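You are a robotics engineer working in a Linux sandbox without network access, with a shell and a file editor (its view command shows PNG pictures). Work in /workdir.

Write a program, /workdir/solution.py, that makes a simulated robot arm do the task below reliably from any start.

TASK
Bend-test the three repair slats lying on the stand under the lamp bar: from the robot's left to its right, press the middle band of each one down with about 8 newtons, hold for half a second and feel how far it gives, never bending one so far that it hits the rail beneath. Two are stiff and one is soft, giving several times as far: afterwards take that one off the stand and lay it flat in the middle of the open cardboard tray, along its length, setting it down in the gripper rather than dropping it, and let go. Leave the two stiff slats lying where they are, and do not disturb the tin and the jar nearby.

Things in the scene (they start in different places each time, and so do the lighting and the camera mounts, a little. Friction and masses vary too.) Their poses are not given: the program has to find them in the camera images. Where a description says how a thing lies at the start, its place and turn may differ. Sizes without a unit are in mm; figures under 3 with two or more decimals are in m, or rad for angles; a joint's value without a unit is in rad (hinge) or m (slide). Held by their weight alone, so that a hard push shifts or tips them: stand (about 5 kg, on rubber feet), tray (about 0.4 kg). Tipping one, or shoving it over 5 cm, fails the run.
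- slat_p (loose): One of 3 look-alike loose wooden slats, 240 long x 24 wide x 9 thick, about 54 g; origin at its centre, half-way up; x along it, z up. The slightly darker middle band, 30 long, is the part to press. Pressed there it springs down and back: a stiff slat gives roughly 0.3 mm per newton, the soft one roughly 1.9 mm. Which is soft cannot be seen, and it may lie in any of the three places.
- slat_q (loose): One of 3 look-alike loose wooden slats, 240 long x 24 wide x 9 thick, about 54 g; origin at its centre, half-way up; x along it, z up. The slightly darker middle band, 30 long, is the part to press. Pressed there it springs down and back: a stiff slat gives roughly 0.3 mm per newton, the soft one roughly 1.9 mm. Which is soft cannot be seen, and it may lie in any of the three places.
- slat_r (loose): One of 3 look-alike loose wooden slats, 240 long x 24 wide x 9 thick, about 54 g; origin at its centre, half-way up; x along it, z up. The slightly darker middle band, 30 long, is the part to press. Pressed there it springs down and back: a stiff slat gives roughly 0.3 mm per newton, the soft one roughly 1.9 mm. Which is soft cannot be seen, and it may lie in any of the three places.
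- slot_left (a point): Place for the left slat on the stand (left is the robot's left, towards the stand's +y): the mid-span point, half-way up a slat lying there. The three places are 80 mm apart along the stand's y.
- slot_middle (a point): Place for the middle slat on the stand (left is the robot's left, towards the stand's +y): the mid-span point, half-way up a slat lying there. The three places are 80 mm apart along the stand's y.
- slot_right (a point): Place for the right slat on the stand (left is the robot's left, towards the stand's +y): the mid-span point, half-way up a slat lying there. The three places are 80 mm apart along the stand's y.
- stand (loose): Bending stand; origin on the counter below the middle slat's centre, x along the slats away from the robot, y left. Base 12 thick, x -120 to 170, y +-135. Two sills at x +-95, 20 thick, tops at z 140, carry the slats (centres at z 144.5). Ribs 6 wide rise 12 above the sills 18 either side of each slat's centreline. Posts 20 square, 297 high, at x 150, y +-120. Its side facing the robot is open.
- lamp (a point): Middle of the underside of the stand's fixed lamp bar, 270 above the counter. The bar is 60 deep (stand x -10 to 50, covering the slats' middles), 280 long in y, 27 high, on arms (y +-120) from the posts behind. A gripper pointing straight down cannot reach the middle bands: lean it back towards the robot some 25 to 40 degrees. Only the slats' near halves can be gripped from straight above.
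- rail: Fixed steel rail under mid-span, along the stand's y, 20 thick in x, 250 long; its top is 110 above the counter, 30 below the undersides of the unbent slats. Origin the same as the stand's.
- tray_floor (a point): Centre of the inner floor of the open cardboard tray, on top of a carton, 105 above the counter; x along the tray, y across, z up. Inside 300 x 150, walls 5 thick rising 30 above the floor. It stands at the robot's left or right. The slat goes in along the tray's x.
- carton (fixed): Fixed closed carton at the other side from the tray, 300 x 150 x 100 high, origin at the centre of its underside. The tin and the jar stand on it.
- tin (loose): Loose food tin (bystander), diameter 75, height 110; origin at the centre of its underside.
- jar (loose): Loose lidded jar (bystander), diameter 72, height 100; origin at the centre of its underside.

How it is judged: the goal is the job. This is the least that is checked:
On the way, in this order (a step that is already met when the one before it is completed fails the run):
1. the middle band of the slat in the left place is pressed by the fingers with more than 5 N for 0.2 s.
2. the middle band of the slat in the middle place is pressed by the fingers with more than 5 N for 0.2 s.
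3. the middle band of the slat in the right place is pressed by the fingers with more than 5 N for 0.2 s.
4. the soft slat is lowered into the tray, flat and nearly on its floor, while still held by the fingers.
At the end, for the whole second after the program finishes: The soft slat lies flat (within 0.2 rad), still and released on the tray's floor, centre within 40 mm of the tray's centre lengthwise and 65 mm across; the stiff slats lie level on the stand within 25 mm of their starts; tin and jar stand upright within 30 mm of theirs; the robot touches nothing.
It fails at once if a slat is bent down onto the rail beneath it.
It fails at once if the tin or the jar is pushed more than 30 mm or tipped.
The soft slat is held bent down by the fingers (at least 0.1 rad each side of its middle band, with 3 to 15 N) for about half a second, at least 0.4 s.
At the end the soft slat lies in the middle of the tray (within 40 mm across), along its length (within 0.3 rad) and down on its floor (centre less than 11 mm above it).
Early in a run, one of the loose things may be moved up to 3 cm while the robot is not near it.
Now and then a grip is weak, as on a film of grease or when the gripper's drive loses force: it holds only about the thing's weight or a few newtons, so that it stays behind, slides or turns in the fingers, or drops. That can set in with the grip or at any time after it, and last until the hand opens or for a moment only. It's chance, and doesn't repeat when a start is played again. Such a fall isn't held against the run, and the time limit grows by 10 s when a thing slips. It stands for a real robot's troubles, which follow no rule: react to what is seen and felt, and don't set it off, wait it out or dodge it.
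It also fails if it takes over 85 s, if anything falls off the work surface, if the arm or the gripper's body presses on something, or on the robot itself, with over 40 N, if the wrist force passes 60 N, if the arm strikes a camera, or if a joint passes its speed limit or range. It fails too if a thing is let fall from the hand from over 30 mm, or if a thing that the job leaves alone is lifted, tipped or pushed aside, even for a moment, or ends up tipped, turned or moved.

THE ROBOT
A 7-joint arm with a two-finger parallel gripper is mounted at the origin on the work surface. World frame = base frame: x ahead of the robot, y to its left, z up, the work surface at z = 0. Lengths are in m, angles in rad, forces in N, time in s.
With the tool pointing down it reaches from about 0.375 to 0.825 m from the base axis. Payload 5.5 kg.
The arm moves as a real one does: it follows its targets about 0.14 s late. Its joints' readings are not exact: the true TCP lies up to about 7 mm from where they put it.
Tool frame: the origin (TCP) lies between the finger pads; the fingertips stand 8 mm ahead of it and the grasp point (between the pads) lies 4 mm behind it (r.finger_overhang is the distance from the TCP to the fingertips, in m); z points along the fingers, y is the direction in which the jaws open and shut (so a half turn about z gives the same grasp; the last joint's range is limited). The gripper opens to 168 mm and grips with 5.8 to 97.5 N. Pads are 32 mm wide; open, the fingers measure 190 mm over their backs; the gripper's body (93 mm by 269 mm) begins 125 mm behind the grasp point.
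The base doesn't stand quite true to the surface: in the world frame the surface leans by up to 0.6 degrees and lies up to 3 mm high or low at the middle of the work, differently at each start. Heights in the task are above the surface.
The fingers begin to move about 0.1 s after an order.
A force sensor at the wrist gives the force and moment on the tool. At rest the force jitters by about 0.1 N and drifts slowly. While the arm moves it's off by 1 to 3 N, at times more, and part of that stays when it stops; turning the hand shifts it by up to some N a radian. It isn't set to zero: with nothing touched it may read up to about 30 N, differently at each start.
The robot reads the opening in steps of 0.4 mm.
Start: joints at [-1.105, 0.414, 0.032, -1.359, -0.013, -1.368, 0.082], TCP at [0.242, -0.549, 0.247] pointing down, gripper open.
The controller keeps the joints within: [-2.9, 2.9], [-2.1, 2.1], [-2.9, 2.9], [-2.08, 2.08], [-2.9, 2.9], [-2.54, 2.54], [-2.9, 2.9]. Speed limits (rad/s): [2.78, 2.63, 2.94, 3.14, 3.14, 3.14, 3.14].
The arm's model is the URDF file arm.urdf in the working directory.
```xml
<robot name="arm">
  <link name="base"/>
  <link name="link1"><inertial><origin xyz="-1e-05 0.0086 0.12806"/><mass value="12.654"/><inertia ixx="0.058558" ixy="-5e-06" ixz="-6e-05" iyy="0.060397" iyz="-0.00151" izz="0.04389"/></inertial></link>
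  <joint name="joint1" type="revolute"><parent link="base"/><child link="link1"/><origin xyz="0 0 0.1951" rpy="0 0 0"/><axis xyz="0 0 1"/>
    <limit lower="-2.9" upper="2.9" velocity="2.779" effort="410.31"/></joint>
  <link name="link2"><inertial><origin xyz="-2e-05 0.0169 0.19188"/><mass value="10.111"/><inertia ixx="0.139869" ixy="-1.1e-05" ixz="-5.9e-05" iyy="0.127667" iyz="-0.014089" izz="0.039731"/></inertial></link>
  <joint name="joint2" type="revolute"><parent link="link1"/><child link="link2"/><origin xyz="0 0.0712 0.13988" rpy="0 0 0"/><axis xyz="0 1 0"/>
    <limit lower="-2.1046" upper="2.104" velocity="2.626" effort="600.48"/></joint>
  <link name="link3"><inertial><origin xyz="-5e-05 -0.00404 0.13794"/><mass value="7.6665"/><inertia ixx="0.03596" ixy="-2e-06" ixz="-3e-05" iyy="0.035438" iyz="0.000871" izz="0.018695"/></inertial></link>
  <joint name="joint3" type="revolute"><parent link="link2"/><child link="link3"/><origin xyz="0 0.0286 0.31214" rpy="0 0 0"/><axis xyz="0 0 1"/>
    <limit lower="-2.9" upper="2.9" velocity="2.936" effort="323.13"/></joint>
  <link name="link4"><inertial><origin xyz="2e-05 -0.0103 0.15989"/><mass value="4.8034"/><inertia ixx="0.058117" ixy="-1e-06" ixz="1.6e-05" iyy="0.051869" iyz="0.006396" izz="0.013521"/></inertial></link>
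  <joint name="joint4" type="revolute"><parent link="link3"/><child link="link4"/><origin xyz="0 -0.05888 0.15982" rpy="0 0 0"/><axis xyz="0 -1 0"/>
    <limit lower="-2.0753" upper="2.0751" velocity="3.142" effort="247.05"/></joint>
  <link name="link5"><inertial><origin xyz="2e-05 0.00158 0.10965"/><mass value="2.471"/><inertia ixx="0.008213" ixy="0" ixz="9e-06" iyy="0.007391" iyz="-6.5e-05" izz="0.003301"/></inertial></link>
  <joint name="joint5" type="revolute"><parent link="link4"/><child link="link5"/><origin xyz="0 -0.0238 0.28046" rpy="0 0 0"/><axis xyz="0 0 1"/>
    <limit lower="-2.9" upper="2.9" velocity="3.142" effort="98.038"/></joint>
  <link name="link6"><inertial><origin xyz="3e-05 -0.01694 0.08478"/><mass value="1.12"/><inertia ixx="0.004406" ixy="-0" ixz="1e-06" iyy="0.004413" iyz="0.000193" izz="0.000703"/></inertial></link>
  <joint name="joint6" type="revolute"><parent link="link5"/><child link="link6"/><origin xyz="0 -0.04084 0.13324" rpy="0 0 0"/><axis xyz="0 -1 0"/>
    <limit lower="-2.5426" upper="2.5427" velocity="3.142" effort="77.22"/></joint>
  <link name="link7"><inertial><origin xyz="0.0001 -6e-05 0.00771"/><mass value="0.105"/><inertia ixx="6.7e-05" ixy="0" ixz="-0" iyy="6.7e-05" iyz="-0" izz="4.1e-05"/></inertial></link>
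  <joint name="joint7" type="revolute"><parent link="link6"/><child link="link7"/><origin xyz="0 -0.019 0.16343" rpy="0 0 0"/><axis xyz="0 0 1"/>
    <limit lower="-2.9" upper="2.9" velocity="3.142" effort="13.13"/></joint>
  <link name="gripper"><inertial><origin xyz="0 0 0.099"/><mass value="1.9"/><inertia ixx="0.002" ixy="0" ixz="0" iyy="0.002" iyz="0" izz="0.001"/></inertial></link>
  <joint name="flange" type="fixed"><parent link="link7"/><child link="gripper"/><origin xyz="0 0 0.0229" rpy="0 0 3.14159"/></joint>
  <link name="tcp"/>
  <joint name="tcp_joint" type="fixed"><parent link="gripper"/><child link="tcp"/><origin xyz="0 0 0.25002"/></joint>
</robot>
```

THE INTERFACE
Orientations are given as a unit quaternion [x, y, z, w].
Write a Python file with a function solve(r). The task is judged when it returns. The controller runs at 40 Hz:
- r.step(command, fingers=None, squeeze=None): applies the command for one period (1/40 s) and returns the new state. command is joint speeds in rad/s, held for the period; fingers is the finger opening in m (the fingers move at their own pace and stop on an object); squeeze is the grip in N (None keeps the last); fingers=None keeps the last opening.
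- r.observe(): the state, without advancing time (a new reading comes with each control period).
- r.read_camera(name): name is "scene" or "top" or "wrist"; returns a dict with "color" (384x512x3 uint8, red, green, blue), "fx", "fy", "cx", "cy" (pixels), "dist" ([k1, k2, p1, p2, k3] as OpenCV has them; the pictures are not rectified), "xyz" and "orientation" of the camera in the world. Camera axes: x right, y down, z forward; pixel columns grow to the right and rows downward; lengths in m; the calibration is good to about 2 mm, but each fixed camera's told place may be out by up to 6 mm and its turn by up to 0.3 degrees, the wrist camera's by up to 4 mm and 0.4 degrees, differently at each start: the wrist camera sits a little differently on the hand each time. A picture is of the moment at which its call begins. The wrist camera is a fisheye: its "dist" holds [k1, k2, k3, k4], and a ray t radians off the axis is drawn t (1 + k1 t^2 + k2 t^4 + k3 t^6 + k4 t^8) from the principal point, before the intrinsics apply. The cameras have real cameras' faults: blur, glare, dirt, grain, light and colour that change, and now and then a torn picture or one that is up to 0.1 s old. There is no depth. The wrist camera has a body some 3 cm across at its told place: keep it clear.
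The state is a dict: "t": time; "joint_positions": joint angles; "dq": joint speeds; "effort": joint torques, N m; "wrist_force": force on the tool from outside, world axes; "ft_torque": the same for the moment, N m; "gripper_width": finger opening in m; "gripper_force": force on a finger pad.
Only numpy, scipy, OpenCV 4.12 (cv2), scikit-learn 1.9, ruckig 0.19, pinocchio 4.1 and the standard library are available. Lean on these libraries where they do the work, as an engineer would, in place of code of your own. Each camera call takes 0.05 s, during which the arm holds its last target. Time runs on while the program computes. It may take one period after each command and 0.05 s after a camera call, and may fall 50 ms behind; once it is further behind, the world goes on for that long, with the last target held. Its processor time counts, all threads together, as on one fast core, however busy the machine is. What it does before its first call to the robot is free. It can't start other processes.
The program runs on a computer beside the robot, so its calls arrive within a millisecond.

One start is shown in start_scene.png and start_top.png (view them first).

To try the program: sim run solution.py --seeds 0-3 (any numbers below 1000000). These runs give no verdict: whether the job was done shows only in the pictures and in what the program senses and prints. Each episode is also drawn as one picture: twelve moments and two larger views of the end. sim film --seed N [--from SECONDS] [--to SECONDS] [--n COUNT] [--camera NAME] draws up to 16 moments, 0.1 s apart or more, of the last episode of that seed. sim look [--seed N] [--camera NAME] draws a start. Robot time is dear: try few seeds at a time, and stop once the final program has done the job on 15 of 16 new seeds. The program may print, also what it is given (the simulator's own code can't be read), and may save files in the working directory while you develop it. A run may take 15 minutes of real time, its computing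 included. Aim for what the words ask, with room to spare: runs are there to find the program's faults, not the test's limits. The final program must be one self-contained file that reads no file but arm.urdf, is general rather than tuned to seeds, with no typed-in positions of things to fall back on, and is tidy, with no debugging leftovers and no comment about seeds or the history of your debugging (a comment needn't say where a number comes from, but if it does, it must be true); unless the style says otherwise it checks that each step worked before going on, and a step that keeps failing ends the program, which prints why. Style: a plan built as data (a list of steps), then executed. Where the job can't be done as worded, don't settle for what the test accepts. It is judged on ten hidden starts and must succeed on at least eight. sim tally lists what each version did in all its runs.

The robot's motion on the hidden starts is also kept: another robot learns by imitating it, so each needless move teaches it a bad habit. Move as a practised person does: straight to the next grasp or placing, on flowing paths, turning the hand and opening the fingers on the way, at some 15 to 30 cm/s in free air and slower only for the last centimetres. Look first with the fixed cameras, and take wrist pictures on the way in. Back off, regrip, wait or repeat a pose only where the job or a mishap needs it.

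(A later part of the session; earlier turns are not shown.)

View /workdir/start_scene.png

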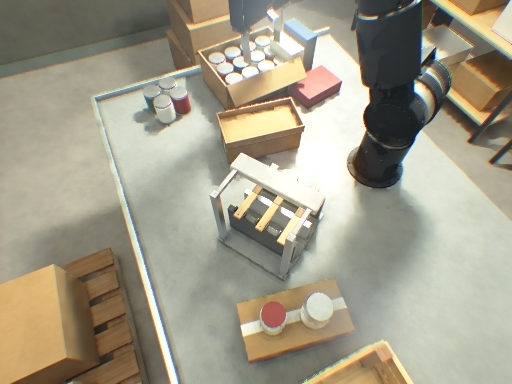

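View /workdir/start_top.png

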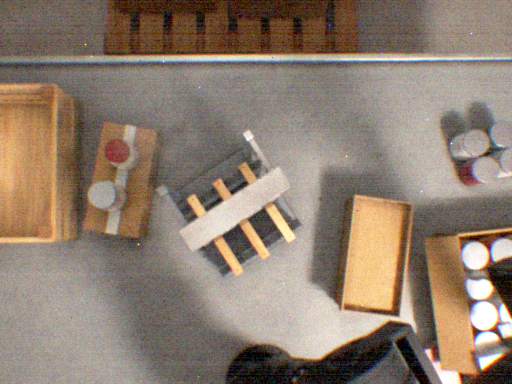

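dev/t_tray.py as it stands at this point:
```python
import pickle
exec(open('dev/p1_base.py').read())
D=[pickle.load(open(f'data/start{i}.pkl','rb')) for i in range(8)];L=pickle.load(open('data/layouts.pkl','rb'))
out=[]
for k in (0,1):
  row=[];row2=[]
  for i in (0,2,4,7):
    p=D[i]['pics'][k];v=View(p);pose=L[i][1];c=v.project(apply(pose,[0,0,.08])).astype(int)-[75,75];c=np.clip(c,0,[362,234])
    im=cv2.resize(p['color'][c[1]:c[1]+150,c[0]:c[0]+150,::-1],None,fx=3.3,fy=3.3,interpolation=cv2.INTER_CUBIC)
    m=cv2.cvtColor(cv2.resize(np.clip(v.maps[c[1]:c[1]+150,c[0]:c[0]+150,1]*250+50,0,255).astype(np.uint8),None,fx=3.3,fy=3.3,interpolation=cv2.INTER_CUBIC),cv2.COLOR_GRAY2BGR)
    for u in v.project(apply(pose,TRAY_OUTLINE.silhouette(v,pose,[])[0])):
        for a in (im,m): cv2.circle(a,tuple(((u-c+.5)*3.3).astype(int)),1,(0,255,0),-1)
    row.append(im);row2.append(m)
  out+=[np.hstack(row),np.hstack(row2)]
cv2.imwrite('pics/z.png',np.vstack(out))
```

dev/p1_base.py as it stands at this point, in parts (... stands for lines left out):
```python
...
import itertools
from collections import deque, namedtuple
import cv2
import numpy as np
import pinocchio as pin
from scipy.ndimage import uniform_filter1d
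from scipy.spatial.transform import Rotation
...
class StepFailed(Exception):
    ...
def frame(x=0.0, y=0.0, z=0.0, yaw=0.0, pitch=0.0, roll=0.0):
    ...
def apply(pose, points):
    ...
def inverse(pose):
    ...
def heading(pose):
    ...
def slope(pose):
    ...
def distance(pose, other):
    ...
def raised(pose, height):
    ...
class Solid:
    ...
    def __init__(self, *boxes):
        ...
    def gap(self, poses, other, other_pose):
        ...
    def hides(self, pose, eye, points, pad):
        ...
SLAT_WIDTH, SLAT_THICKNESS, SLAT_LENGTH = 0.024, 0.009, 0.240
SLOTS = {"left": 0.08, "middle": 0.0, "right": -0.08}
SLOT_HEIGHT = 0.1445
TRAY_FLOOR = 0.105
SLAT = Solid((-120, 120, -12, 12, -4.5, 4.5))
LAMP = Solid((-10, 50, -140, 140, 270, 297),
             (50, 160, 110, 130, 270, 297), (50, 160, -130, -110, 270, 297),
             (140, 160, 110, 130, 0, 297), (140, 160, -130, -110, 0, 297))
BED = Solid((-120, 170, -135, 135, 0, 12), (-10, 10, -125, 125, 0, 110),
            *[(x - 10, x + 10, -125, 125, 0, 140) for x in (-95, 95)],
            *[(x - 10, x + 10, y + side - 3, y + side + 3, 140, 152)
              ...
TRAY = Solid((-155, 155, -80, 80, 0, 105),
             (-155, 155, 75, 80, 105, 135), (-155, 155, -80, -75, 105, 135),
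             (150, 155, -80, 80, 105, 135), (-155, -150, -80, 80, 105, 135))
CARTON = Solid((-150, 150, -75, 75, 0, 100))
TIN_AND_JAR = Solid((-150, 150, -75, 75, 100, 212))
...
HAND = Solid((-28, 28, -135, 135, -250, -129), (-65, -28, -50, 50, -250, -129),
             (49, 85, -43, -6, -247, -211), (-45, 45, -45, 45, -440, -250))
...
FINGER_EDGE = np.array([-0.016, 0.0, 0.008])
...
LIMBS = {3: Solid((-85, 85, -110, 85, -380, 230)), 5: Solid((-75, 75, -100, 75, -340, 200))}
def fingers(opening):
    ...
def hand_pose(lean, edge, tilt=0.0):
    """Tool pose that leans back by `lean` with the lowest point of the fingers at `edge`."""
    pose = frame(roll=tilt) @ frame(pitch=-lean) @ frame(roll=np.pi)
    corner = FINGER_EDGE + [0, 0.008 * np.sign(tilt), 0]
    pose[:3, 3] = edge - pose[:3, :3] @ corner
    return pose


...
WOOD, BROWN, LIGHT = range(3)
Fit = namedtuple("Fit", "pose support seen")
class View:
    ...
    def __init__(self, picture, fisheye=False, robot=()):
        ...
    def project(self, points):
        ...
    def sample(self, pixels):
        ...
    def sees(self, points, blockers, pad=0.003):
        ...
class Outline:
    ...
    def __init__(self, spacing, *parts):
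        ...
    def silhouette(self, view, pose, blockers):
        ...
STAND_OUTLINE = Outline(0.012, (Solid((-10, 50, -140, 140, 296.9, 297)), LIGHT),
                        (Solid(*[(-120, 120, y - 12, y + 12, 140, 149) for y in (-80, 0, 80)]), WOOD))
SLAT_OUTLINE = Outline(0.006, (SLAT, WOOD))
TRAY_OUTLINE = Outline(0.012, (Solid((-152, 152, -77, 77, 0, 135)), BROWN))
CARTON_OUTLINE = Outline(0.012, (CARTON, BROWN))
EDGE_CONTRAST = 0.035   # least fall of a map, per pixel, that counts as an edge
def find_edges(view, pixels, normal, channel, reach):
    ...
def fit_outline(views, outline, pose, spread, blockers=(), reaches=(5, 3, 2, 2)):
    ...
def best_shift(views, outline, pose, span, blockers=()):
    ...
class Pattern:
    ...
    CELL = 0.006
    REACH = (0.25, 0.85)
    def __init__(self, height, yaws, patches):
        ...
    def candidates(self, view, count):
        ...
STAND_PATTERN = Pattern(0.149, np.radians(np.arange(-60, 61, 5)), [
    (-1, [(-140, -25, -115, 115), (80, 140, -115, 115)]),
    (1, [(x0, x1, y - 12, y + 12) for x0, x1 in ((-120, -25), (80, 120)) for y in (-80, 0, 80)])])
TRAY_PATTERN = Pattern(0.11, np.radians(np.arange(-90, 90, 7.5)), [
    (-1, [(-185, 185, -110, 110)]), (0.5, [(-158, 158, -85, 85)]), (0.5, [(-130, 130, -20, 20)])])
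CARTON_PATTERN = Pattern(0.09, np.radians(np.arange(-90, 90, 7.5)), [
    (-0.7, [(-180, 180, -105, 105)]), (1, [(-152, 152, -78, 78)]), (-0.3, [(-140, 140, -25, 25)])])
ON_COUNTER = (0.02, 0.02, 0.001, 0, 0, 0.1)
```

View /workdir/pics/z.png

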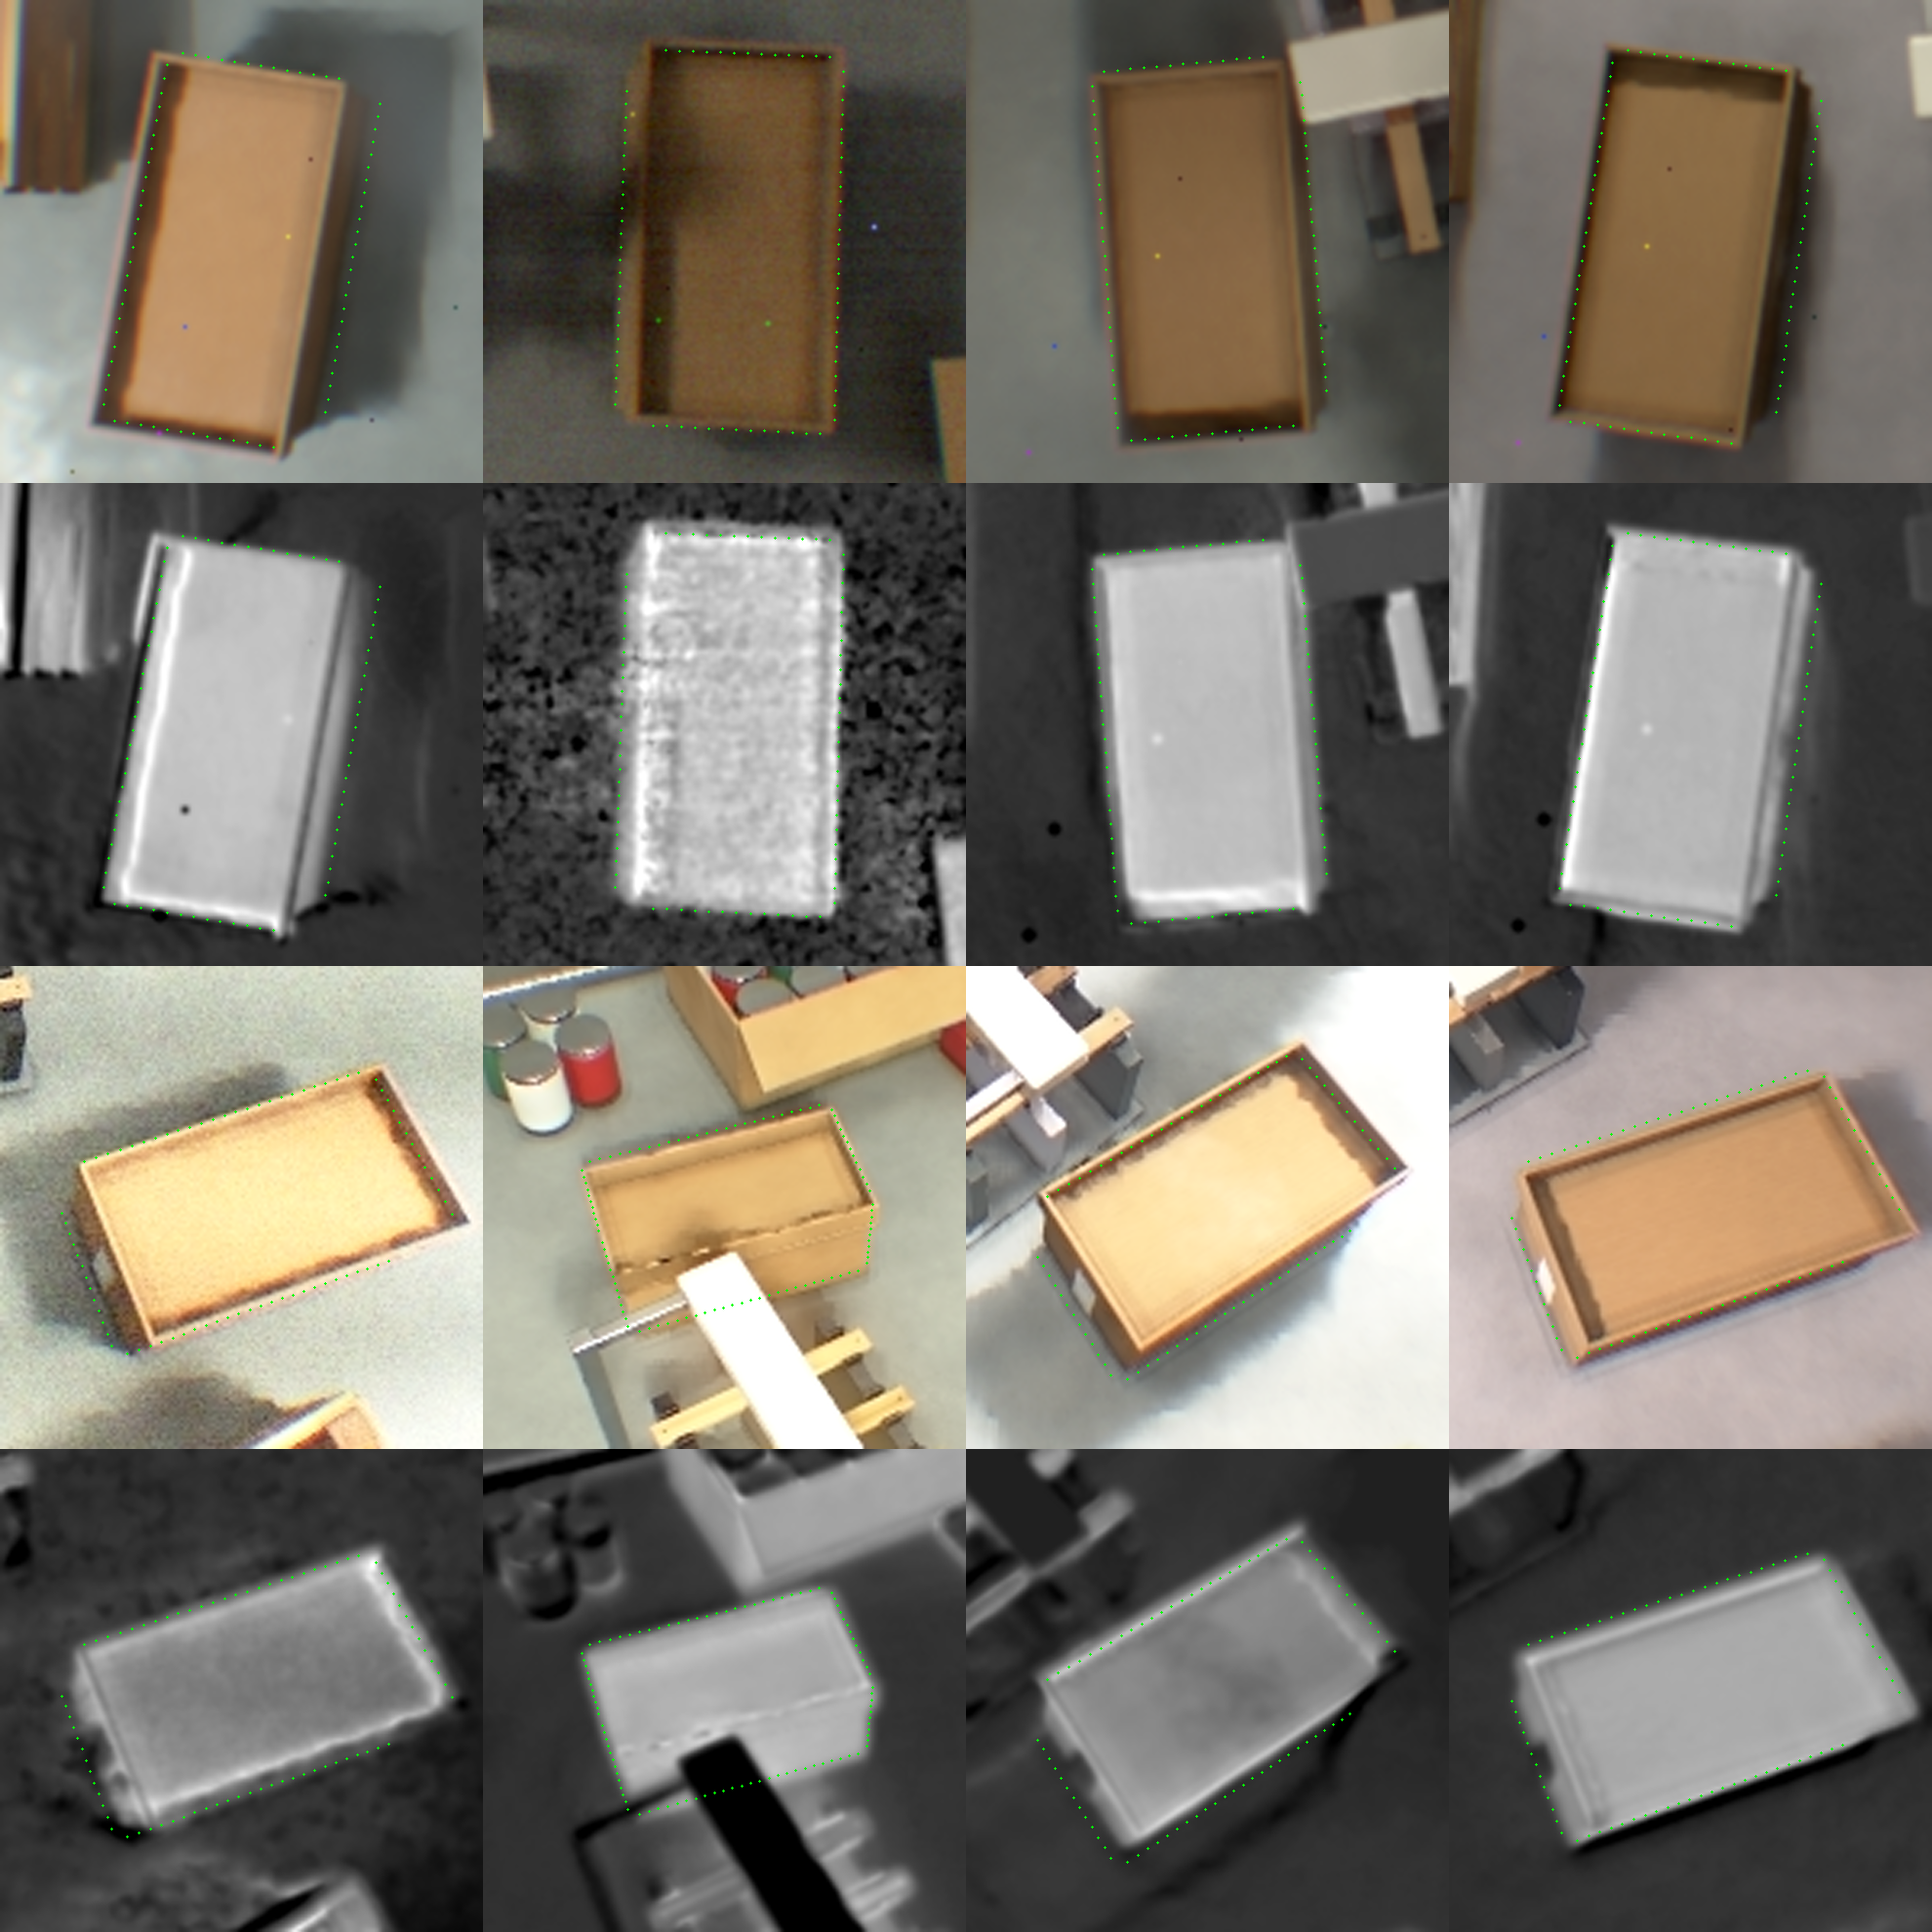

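```bash
cd /workdir; cat > dev/p3_job.py <<'E'

# --------------------------------------------------------------------------- the scene

GRIP_OPENING, GRIP_DEPTH, SQUEEZE = 0.046, 0.008, 30.0
LIFT, OVER_TRAY = 0.04, 0.06
# Ways to reach a band under the lamp as (lean in degrees, place along the slat, side tilt).
# The later ones pass closer to the lamp, but also reach a stand that is near the base.
PRESS_HOLDS = [(30, -0.003, 0), (28, -0.003, 0), (26, -0.004, 0), (24, -0.006, 0),
               *[(lean, -0.008, tilt) for lean in (22, 20.5) for tilt in (0, 0.2, -0.2, 0.35, -0.35)]]


class Job:
    """The robot, what it knows of the scene, and the planning that follows from that."""

    def __init__(self, robot):
        self.robot, self.arm = robot, robot.arm
        self.stand = self.tray = self.carton = None
        self.slats = {}         # place -> pose of the slat that started there
        self.give = {}          # place -> give in m/N
        self.soft = None        # place of the soft slat
        self.press_hold = None
        self.held = None        # pose of the gripped slat in the tool frame
        self.resting = None     # pose meant for the slat in the tray

    def fixtures(self):
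        return [(LAMP, self.stand), (BED, self.stand), (TRAY, self.tray),
                (CARTON, self.carton), (TIN_AND_JAR, self.carton)]

    def obstacles(self):
        return self.fixtures() + [(SLAT, pose) for place, pose in self.slats.items()
                                  if place != self.soft]

    def gaps(self, solid, poses):
        return np.array([solid.gap(poses, *obstacle) for obstacle in self.obstacles()])

    def move_stand(self, stand):
        """Take a new pose for the stand; the slats on it go along."""
        change = stand @ inverse(self.stand)
        self.slats = {place: change @ pose for place, pose in self.slats.items()}
        self.stand = stand

    def touch_pose(self, place):
        """Tool pose at which the shut fingers just touch a slat's middle band."""
        lean, along, tilt = self.press_hold
        return self.slats[place] @ hand_pose(np.radians(lean), [along, 0, SLAT_THICKNESS / 2], tilt)

    def choose_press_hold(self):
        for self.press_hold in PRESS_HOLDS:
            if all(self.arm.room(raised(self.touch_pose(place), -depth)) > 0.025
                   for place in SLOTS for depth in (0, 0.02)):
                return
        raise StepFailed("the slats' middle bands are out of the arm's reach")

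    def choose_resting_pose(self, held, lamp_gap=0.015):
        """Pose for the slat nearest the tray's middle at which the hand is clear, or None."""
        choices = itertools.product((0, np.pi), (0, -0.01, 0.01), (0, -0.012, 0.012, -0.024, 0.024),
                                    (0, -0.08, 0.08, -0.16, 0.16))
        for flip, x, y, yaw in sorted(choices, key=lambda c: c[0] + np.hypot(c[1] * 2, c[2]) + abs(c[3]) / 6):
            resting = self.tray @ frame(x, y, TRAY_FLOOR + SLAT_THICKNESS / 2, yaw + flip)
            tool = resting @ inverse(held)
            descent = [raised(tool, height) for height in (0, OVER_TRAY)]
            if (HAND.gap(descent, LAMP, self.stand) > lamp_gap and not flip
                    and self.gaps(HAND, descent).min() > 0.012 and self.arm.room(tool) > 0.03):
                return resting
        return None

    def choose_grip(self):
        """Tool pose on the soft slat, as near its balance point as stand, tray and reach allow."""
        slat, lean_now = self.slats[self.soft], np.degrees(self.robot.target[4])
        leans = sorted((30, 28, 26, 24, 22, 18, 12, 0, -15, -28), key=lambda lean: abs(lean - lean_now))
        for along, lean in itertools.product((0, -0.012, -0.03, 0.03, -0.05, 0.05, -0.07, 0.07, -0.1, 0.1),
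                                             np.radians(leans)):
            to_edge = np.copysign(np.interp(abs(lean), (0, 0.3), (0.016, 0.004)), lean)
            grip = hand_pose(lean, [along - to_edge, 0, SLAT_THICKNESS / 2 - GRIP_DEPTH])
            tool = slat @ grip
            rise = [raised(tool, height) for height in (0, LIFT)]
            if (self.gaps(HAND, rise).min() > 0.009
                    and self.gaps(fingers(GRIP_OPENING), [raised(tool, 0.008), rise[1]]).min() > 0.002
                    and self.arm.room(tool) > 0.025
                    and self.choose_resting_pose(inverse(grip)) is not None):
                return tool
        raise StepFailed("there is no grip on the slat that the hand can get to")

    def find_way(self, start, end, loaded):
        """Poses to pass, as few and as direct as may be, to get clear from start to end."""
        parts = [(HAND, np.eye(4), 0.018), (fingers(GRIP_OPENING), np.eye(4), 0.015)]
        parts += [(SLAT, self.held, 0.015)] if loaded else []
        needed = [np.minimum(margin, self.gaps(solid, [start @ offset, end @ offset]) - 0.002)
                  for solid, offset, margin in parts]
        first, last = target_of(start), target_of(end)
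        (x0, y0, z0), (x1, y1, z1) = apply(inverse(self.stand), [first[:3], last[:3]])
        ways = [[]]
        for back, z in itertools.product((0, 0.03, 0.07, 0.12, 0.18), (max(z0, z1), 0.27, 0.36)):
            x = min(x0, x1, 0) - back
            ways += [[(x, y, z)] for y in (y0, (y0 + y1) / 2, y1)] + [[(x, y0, z), (x, y1, z)]]
            ways += [[(x0 - back, (y0 + y1) / 2, z)], [(x0, y0, z), (x1, y1, z)]]
        lines = [np.array([first[:3], *apply(self.stand, np.reshape(way, (-1, 3))), last[:3]])
                 for way in ways]
        lengths = [np.r_[0, np.cumsum(np.linalg.norm(np.diff(line, axis=0), axis=1))] for line in lines]
        joints = self.arm.solve(start, ELBOW_OUT, self.robot.joints)[0]
        for line, length in sorted(zip(lines, lengths), key=lambda pair: pair[1][-1]):
            corners = first + np.outer(length / max(length[-1], 1e-6), last - first)
            corners[:, :3] = line
            targets = rounded_path(corners, [FAST] * len(corners), 0.06, 0.02)[0]
            poses = poses_of(targets)
            if (all((self.gaps(solid, poses @ offset) >= need).all()
                    for (solid, offset, _), need in zip(parts, needed))
                    and self.arm.can_follow(targets, joints)):
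                return list(poses_of(corners)[1:-1])
        raise StepFailed("there is no clear way for the hand")


def locate(views, pattern, outline, own_solids=(), avoid=()):
    """Best fit of a thing standing on the counter, searched for in the first of the views."""
    fits = []
    for pose, score in pattern.candidates(views[0], 3):
        if all(distance(pose, other) > 0.15 for other in avoid):
            blockers = [(solid, pose) for solid in own_solids]
            pose = best_shift(views[:1], outline, pose, 0.015, blockers)
            fit = fit_outline(views, outline, pose, ON_COUNTER, blockers)
            fits.append((score * (1 + fit.support), fit))
    return max(fits, key=lambda pair: pair[0], default=(0, Fit(None, 0.0, 0)))[1]


# --------------------------------------------------------------------------- the steps

PRESS_FORCE, HOLD_TIME, DEEPEST_PRESS = 8.0, 0.5, 0.022
STIFF_GIVE, SOFT_GIVE = 0.0003, 0.0019
LAMP_CORE = Solid((-8, 48, -138, 138, 270, 290))    # hides the slats, but not the lamp's own top


def survey(job):
    """Find the stand, the tray and the carton with the fixed cameras."""
    views = [job.robot.look("top"), job.robot.look("scene")]
    stand = locate(views, STAND_PATTERN, STAND_OUTLINE, [LAMP_CORE])
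    if stand.support < 0.55:
        raise StepFailed("the stand is not to be seen")
    tray = locate(views, TRAY_PATTERN, TRAY_OUTLINE, avoid=[stand.pose])
    if tray.support < 0.35:
        raise StepFailed("the tray is not to be seen")
    carton = locate(views[:1], CARTON_PATTERN, CARTON_OUTLINE, avoid=[stand.pose, tray.pose])
    if carton.pose is None:
        raise StepFailed("the carton is not to be seen")
    job.stand, job.tray, job.carton = stand.pose, tray.pose, carton.pose
    job.slats = {place: job.stand @ frame(0, y, SLOT_HEIGHT) for place, y in SLOTS.items()}
    job.choose_press_hold()


def check_stand(job, span):
    """Correct the stand's pose from a wrist picture; span is how far it may be out."""
    view, stand = job.robot.look("wrist"), job.stand
    if span > 0.01:
        stand = best_shift([view], STAND_OUTLINE, stand, span, [(LAMP_CORE, stand)])
    fit = fit_outline([view], STAND_OUTLINE, stand, (0.006, 0.006, 0.006, 0.004, 0.004, 0.03),
                      [(LAMP_CORE, stand)])
    print("stand", job.robot.state["t"], fit.support, fit.seen, (inverse(job.stand) @ fit.pose)[:3, 3] * 1000, heading(fit.pose) - heading(job.stand))  #DEV
    if fit.support < 0.6 or fit.seen < 30:
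        return False
    job.move_stand(fit.pose)
    return True


def reach_in(job, place):
    """Sweep in front of the lamp and down to the first band, correcting by wrist pictures."""
    robot = job.robot
    robot.opening, robot.squeeze = 0.0, SQUEEZE
    touch = job.touch_pose(place)

    def before_lamp(back, aside, up):
        return frame(*job.stand[:3, :3] @ [-back, aside, up]) @ touch

    robot.plan([(before_lamp(0.13, -0.2, 0.15), FAST * 1.15), (before_lamp(0.09, -0.02, 0.11), FAST),
                (raised(touch, 0.02), 0.15), (raised(touch, 0.008), 0.06), (touch, CREEP)], 0.15)
    confirmed = False
    for remaining in (0.17, 0.09, 0.035):
        robot.run(until=lambda: distance(robot.goal_pose, touch) < remaining)
        confirmed |= check_stand(job, 0.005 if confirmed else 0.04)
        job.choose_press_hold()
        robot.redirect(touch, job.touch_pose(place))
        touch = job.touch_pose(place)
    if not confirmed:
        robot.brake()
        raise StepFailed("the wrist camera does not show the slats")
    robot.run(until=lambda: distance(robot.goal_pose, touch) < 0.006)


def move_over(job, place):
    """Let the pressed slat up and hop to just above the next band."""
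    robot, touch = job.robot, job.touch_pose(place)
    hop = raised(touch, 0.018)
    robot.plan([(raised(robot.goal_pose, hop[2, 3] - robot.target[2]), NEAR), (hop, 0.2),
                (raised(touch, 0.005), 0.06), (touch, CREEP)])
    robot.run(until=lambda: distance(robot.goal_pose, touch) < 0.003)


def press(job, place):
    """Press a band with PRESS_FORCE, hold, and note how far it gives."""
    robot, touch = job.robot, job.touch_pose(place)
    zero, give = robot.force(4)[2], STIFF_GIVE
    loaded, held = [], 0.0
    while held < HOLD_TIME:
        force, height = robot.force()[2] - zero, robot.tool[2, 3]
        loaded = loaded + [(force, height)] if force > 1.5 else []
        if loaded:
            (first_force, first_height), depth = loaded[0], loaded[0][1] - height
            give = np.clip((depth + STIFF_GIVE) / max(force - first_force + 1, 1), STIFF_GIVE, SOFT_GIVE)
        if robot.target[2] < touch[2, 3] - 0.025 or len(loaded) > 4 / PERIOD:
            raise StepFailed(f"the {place} slat does not push back as it should")
        # The arm lags, so steer by the force that the motion already ordered will bring.
        coming = force + (robot.sent[-LAG_STEPS][2] - robot.target[2]) / give
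        speed = np.clip(12 * (PRESS_FORCE - coming) * give, -0.035, 0.035)
        robot.send(robot.target - [0, 0, speed * PERIOD, 0, 0, 0, 0])
        held = held + PERIOD if abs(force - PRESS_FORCE) < (2 if held else 0.7) else 0.0
    forces, heights = np.transpose(loaded)
    fall, top = np.polyfit(forces, heights, 1)
    job.give[place] = -fall
    print("press", place, robot.state["t"], -fall * 1000, (top - touch[2, 3]) * 1000, forces.max(), forces[-1])  #DEV
    if -fall < np.sqrt(STIFF_GIVE * SOFT_GIVE) or len(job.give) == 1:
        job.move_stand(raised(job.stand, top - touch[2, 3]))


def pick_out_soft(job):
    *stiff, job.soft = sorted(job.give, key=job.give.get)
    print("give in mm/N:", ", ".join(f"{place} {1000 * give:.2f}" for place, give in job.give.items()))
    if job.give[job.soft] < 2 * job.give[stiff[-1]]:
        raise StepFailed("no slat is clearly softer than the others")


def reach_for_soft(job):
    """Rise off the last band, open the fingers and bring them down astride the soft slat."""
    robot, grip = job.robot, job.choose_grip()
    hop = raised(grip, GRIP_DEPTH + (0.018 if distance(grip, robot.goal_pose) > 0.05 else 0.008))
    clear = raised(robot.goal_pose, hop[2, 3] - robot.target[2])
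    robot.plan([(clear, NEAR), (hop, 0.2), (grip, 0.05)])
    robot.run(until=lambda: robot.target[2] > grip[2, 3] + GRIP_DEPTH + 0.003)
    robot.opening = GRIP_OPENING
    robot.run()


def grip_slat(job):
    robot = job.robot
    robot.opening, robot.squeeze = 0.0, SQUEEZE
    robot.wait(1.0, until=lambda: robot.state["gripper_force"] > 0.7 * SQUEEZE)
    robot.wait(0.1)
    job.held = inverse(robot.tool) @ job.slats[job.soft]
    print("grip", robot.state["t"], robot.width, robot.state["gripper_force"])  #DEV


def carry(job):
    robot = job.robot
    job.resting = job.choose_resting_pose(job.held)
    down = job.resting @ inverse(job.held)
    lifted, over = raised(robot.goal_pose, LIFT), raised(down, OVER_TRAY)
    way = job.find_way(lifted, over, loaded=True)
    robot.plan([(lifted, NEAR), *[(pose, FAST) for pose in (*way, over)],
                (raised(down, 0.008), NEAR), (raised(down, -0.012), 0.008)])
    robot.run(until=lambda: distance(robot.goal_pose, down) < 0.045)
    robot.look("wrist")
    robot.run(until=lambda: distance(robot.goal_pose, down) < 0.007)


def set_down(job):
    robot = job.robot
    zero = robot.force(4)[2]
    robot.run(until=lambda: robot.force(1)[2] - zero > 2.5)
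    robot.send(robot.sent[-LAG_STEPS + 1])
    print("down", robot.state["t"], (robot.tool @ job.held)[2, 3] - job.resting[2, 3])  #DEV


def let_go(job):
    robot = job.robot
    robot.opening = GRIP_OPENING
    robot.wait(0.6, until=lambda: robot.width > GRIP_OPENING - 0.012)
    robot.plan([(raised(robot.goal_pose, OVER_TRAY), 0.15)])
    robot.run()
    robot.wait(0.15)
    robot.look("wrist"), robot.look("top"), robot.look("scene")


PLAN = [(survey,), (reach_in, "left"), (press, "left"), (move_over, "middle"), (press, "middle"),
        (move_over, "right"), (press, "right"), (pick_out_soft,), (reach_for_soft,), (grip_slat,),
        (carry,), (set_down,), (let_go,)]


def solve(r):
    job = Job(Robot(r, Arm()))
    for action, *args in PLAN:
        action(job, *args)
E
python3 - <<'E'
s=open('dev/p1_base.py').read()
s=s.replace("corner = FINGER_EDGE + [0, 0.008 * np.sign(tilt), 0]","corner = FINGER_EDGE * [np.copysign(1, lean), 1, 1] + [0, 0.008 * np.sign(tilt), 0]")
open('dev/p1_base.py','w').write(s)
E
cat > dev/rec.py <<'E'

# ---- development recorder
import pickle, time, traceback
np.set_printoptions(precision=3, suppress=True)
class Rec:
    def __init__(s, r): s.r=r; s.log=[]; s.pics=[]; s.hook=None
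    def observe(s): s.st=s.r.observe(); return s.st
    def step(s, c, fingers=None, squeeze=None):
        if s.hook: fingers,squeeze=s.hook(s,fingers,squeeze)
        s.st=s.r.step(c, fingers=fingers, squeeze=squeeze); s.log.append((np.array(c),fingers,s.st)); return s.st
    def read_camera(s, n):
        p=s.r.read_camera(n); s.pics.append(dict(p,name=n,state=s.st,stand=getattr(JOB[0],'stand',None) if JOB else None)); return p
JOB=[]; _init=Job.__init__
def _i(self,*a): _init(self,*a); JOB.append(self)
Job.__init__=_i
_solve=solve
HOOK=globals().get('HOOK')
def solve(r):
    rec=Rec(r); rec.hook=HOOK
    try: _solve(rec)
    except Exception: print(traceback.format_exc())
    j=JOB[0]; fn='data/run_%d_%d.pkl'%(round(j.stand[0,3]*1000),time.time()%10000)
    pickle.dump(dict(log=rec.log,pics=rec.pics,job={k:v for k,v in vars(j).items() if isinstance(v,(np.ndarray,dict,str,tuple))}),open(fn,'wb')); print(fn, j.press_hold, j.stand[:3,3], heading(j.stand))
E
cat > dev/mk.sh <<'E'
cat dev/p1_base.py dev/p2_robot.py dev/p3_job.py > dev/full.py
grep -v '#DEV' dev/full.py > solution.py
cat dev/full.py $1 dev/rec.py > dev/try.py
E
sh dev/mk.sh
cat > dev/t_plan.py <<'E'
import pickle,time,sys
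exec(open('dev/full.py').read())
np.set_printoptions(precision=2,suppress=True,linewidth=200)
L=pickle.load(open('data/layouts.pkl','rb'))
arm=Arm()
class R:
    def __init__(s): s.q=np.array([-1.105,0.414,0.032,-1.359,-0.013,-1.368,0.082]);s.t=0;s.Q=[];s.V=[]
    def observe(s): return dict(t=s.t,joint_positions=s.q.copy(),wrist_force=np.zeros(3),gripper_width=.024,gripper_force=30)
    def step(s,c,**k): s.q=s.q+c/40;s.t+=.025;s.Q.append(s.q);s.V.append(c);return s.observe()
check_stand=lambda j,s:True
rng=np.random.default_rng(int(sys.argv[1]) if sys.argv[1:] else 0)
for i,(S,T,C) in enumerate(L):
    if distance(C,T)<.2: C=frame(.4,-T[1,3])
    if sys.argv[1:]: S=frame(*rng.uniform(-.021,.021,2))@S
    r=R();j=Job(Robot(r,arm));j.stand,j.tray,j.carton=S,T,C
    j.slats={p:S@frame(0,y,SLOT_HEIGHT) for p,y in SLOTS.items()}
    line=f'{i} {S[:2,3]} {heading(S):.2f} tray {(inverse(S)@T)[:2,3]} '
    try:
        j.choose_press_hold();reach_in(j,'left');P=np.array([arm.tool(q) for q in r.Q]);far=[p for p in P if distance(p,P[-1])>.13]
        line+=f'{j.press_hold} t={r.t:.1f} v={np.abs(r.V).max():.1f} room={(arm.limit-np.abs(r.Q)).min():.3f} gap={1000*j.gaps(HAND,P).min():.0f},{1000*j.gaps(fingers(0),far).min():.0f} |'
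        for j.soft in SLOTS:
            t0=time.process_time();g=j.choose_grip();t1=time.process_time();j.held=inverse(g)@j.slats[j.soft];rest=j.choose_resting_pose(j.held)
            w=j.find_way(raised(g,LIFT),raised(rest@inverse(j.held),OVER_TRAY),True);o=inverse(T)@rest
            line+=f' {np.degrees(target_of(g)[4]):.0f}/{1000*inverse(j.held)[0,3]:.0f} ({1000*o[0,3]:.0f},{1000*o[1,3]:.0f},{heading(o):.2f}) w{len(w)} {t1-t0:.2f}+{time.process_time()-t1:.2f}s'
    except StepFailed as e: line+=' FAIL '+str(e)
    print(line)
E
OMP_NUM_THREADS=1 python3 dev/t_plan.py
```

```text
0 [ 0.56 -0.  ] -0.26 tray [-0.28  0.31]  FAIL the hand's path leaves the arm's reach
1 [0.62 0.13] 0.32 tray [-0.13  0.31] (30, -0.003, 0) t=3.9 v=1.9 room=0.288 gap=23,47 | 30/6 (0,0,0.00) w0 0.00+0.01s 30/6 (0,0,0.00) w0 0.00+0.01s 30/6 (0,0,0.00) w0 0.00+0.01s
2 [0.56 0.07] 0.13 tray [-0.1  -0.34]  FAIL the hand's path leaves the arm's reach
3 [0.49 0.05] 0.30 tray [-0.01  0.33]  FAIL the hand's path leaves the arm's reach
4 [0.54 0.04] 0.18 tray [-0.08  0.26]  FAIL the hand's path leaves the arm's reach
5 [0.65 0.01] 0.15 tray [-0.3 -0.3] (30, -0.003, 0) t=3.6 v=1.3 room=0.334 gap=23,46 | 30/6 (0,0,0.00) w0 0.00+0.01s 30/6 (0,0,0.00) w0 0.00+0.01s 30/6 (0,0,0.00) w0 0.00+0.01s
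6 [ 0.56 -0.07] 0.19 tray [-0.15 -0.24]  FAIL the hand's path leaves the arm's reach
7 [ 0.51 -0.03] 0.13 tray [-0.08  0.35]  FAIL the hand's path leaves the arm's reach
8 [0.69 0.02] -0.08 tray [-0.17 -0.39] (30, -0.003, 0) t=3.7 v=1.5 room=0.336 gap=23,49 | 30/6 (0,0,-0.00) w0 0.00+0.01s 30/6 (0,0,-0.00) w0 0.00+0.01s 30/6 (0,0,-0.00) w0 0.00+0.01s
9 [ 0.65 -0.02] 0.19 tray [-0.09  0.43] (30, -0.003, 0) t=3.6 v=1.3 room=0.344 gap=23,34 | 30/6 (0,0,0.00) w0 0.00+0.01s 30/6 (0,0,0.00) w0 0.00+0.01s 30/6 (0,0,0.00) w0 0.00+0.01s
10 [0.61 0.02] -0.27 tray [-0.27  0.29]  FAIL the hand's path leaves the arm's reach
11 [0.65 0.01] 0.12 tray [-0.12 -0.26] (30, -0.003, 0) t=3.6 v=1.3 room=0.344 gap=23,48 | 30/6 (0,0,-0.00) w0 0.00+0.01s 30/6 (0,0,-0.00) w0 0.00+0.01s 30/6 (0,0,-0.00) w0 0.00+0.01s
12 [ 0.65 -0.1 ] -0.25 tray [-0.22 -0.29] (30, -0.003, 0) t=3.4 v=1.5 room=0.306 gap=23,47 | 30/6 (0,0,-0.00) w0 0.00+0.01s 30/6 (0,0,-0.00) w0 0.00+0.01s 30/6 (0,0,-0.00) w0 0.00+0.01s
13 [0.58 0.  ] 0.20 tray [-0.06 -0.29]  FAIL the hand's path leaves the arm's reach
14 [ 0.61 -0.05] -0.43 tray [-0.09 -0.36]  FAIL the hand's path leaves the arm's reach
15 [0.6 0. ] 0.03 tray [-0.12 -0.29]  FAIL the hand's path leaves the arm's reach
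16 [ 0.65 -0.05] -0.62 tray [-0.03 -0.35]  FAIL the hand's path leaves the arm's reach
17 [ 0.55 -0.04] 0.00 tray [-0.23 -0.24]  FAIL the hand's path leaves the arm's reach
18 [0.5  0.01] -0.21 tray [ 0.04 -0.26]  FAIL the hand's path leaves the arm's reach
19 [ 0.57 -0.08] -0.58 tray [-0.26  0.42]  FAIL the hand's path leaves the arm's reach
20 [ 0.49 -0.06] 0.04 tray [-0.14 -0.24]  FAIL the hand's path leaves the arm's reach
21 [0.58 0.04] -0.34 tray [-0.17  0.29]  FAIL the hand's path leaves the arm's reach
22 [ 0.65 -0.07] -0.29 tray [-0.18 -0.29]  FAIL the hand's path leaves the arm's reach
23 [ 0.68 -0.15] -0.04 tray [-0.3  -0.18] (30, -0.003, 0) t=3.3 v=1.3 room=0.450 gap=23,49 | 30/6 (0,0,-0.00) w0 0.00+0.01s 30/6 (0,0,-0.00) w0 0.00+0.01s 30/6 (0,0,-0.00) w0 0.00+0.01s
24 [ 0.57 -0.08] -0.34 tray [-0.36  0.36]  FAIL the hand's path leaves the arm's reach
25 [0.61 0.06] -0.11 tray [ 0.05 -0.45]  FAIL the hand's path leaves the arm's reach
26 [0.51 0.14] 0.23 tray [-0.05 -0.4 ]  FAIL the hand's path leaves the arm's reach
27 [0.46 0.03] -0.17 tray [-0.04 -0.37]  FAIL the hand's path leaves the arm's reach
28 [0.5  0.04] 0.52 tray [0.1  0.37]  FAIL the hand's path leaves the arm's reach
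29 [ 0.53 -0.08] -0.08 tray [-0.15 -0.28]  FAIL the hand's path leaves the arm's reach
30 [0.63 0.05] 0.25 tray [-0.17  0.28] (30, -0.003, 0) t=3.7 v=1.4 room=0.298 gap=23,48 | 30/6 (0,0,-0.00) w0 0.00+0.01s 30/6 (0,0,-0.00) w0 0.00+0.01s 30/6 (0,0,-0.00) w0 0.00+0.01s
31 [0.6  0.03] 0.20 tray [-0.22 -0.22] (30, -0.003, 0) t=3.6 v=1.5 room=0.223 gap=23,49 | 30/6 (0,0,0.08) w0 0.01+0.01s 30/6 (0,0,0.08) w0 0.01+0.01s 30/6 (0,0,0.08) w0 0.00+0.01s
32 [ 0.64 -0.1 ] -0.02 tray [-0.09 -0.24] (30, -0.003, 0) t=3.4 v=1.3 room=0.343 gap=23,49 | 30/6 (0,0,0.00) w0 0.00+0.01s 30/6 (0,0,0.00) w0 0.00+0.01s 30/6 (0,0,0.00) w0 0.00+0.01s
33 [ 0.47 -0.07] 0.32 tray [-0.2  -0.22]  FAIL the hand's path leaves the arm's reach
34 [ 0.55 -0.06] -0.43 tray [-0.17  0.44]  FAIL the hand's path leaves the arm's reach
35 [0.48 0.1 ] 0.19 tray [0.06 0.27]  FAIL the hand's path leaves the arm's reach
36 [0.69 0.  ] -0.06 tray [-0.36  0.28] (30, -0.003, 0) t=3.6 v=1.4 room=0.368 gap=23,49 | 30/6 (-0,0,0.00) w0 0.00+0.01s 30/6 (-0,0,0.00) w0 0.00+0.01s 30/6 (-0,0,0.00) w0 0.00+0.01s
37 [0.51 0.09] 0.25 tray [-0.14 -0.31]  FAIL the hand's path leaves the arm's reach
38 [0.52 0.03] -0.05 tray [-0.03 -0.39]  FAIL the hand's path leaves the arm's reach
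39 [0.57 0.  ] -0.14 tray [-0.01 -0.29]  FAIL the hand's path leaves the arm's reach
40 [ 0.62 -0.01] 0.29 tray [-0.19 -0.23] (30, -0.003, 0) t=3.6 v=1.3 room=0.297 gap=23,47 | 30/6 (-0,0,0.00) w0 0.00+0.01s 30/6 (-0,0,0.00) w0 0.00+0.01s 30/6 (-0,0,0.00) w0 0.00+0.01s
41 [ 0.58 -0.05] -0.27 tray [-0.13  0.26]  FAIL the hand's path leaves the arm's reach
42 [0.47 0.07] 0.19 tray [0.14 0.31]  FAIL the hand's path leaves the arm's reach
43 [0.59 0.01] -0.14 tray [-0.16 -0.25]  FAIL the hand's path leaves the arm's reach
44 [ 0.61 -0.03] -0.20 tray [ 0.04 -0.28]  FAIL the hand's path leaves the arm's reach
45 [0.47 0.06] -0.23 tray [ 0.06 -0.35]  FAIL the hand's path leaves the arm's reach
46 [0.61 0.02] -0.10 tray [ 0.01 -0.32]  FAIL the hand's path leaves the arm's reach
47 [0.55 0.04] -0.03 tray [-0.14 -0.28]  FAIL the hand's path leaves the arm's reach
48 [0.45 0.05] 0.59 tray [-0.27 -0.24]  FAIL the hand's path leaves the arm's reach
```

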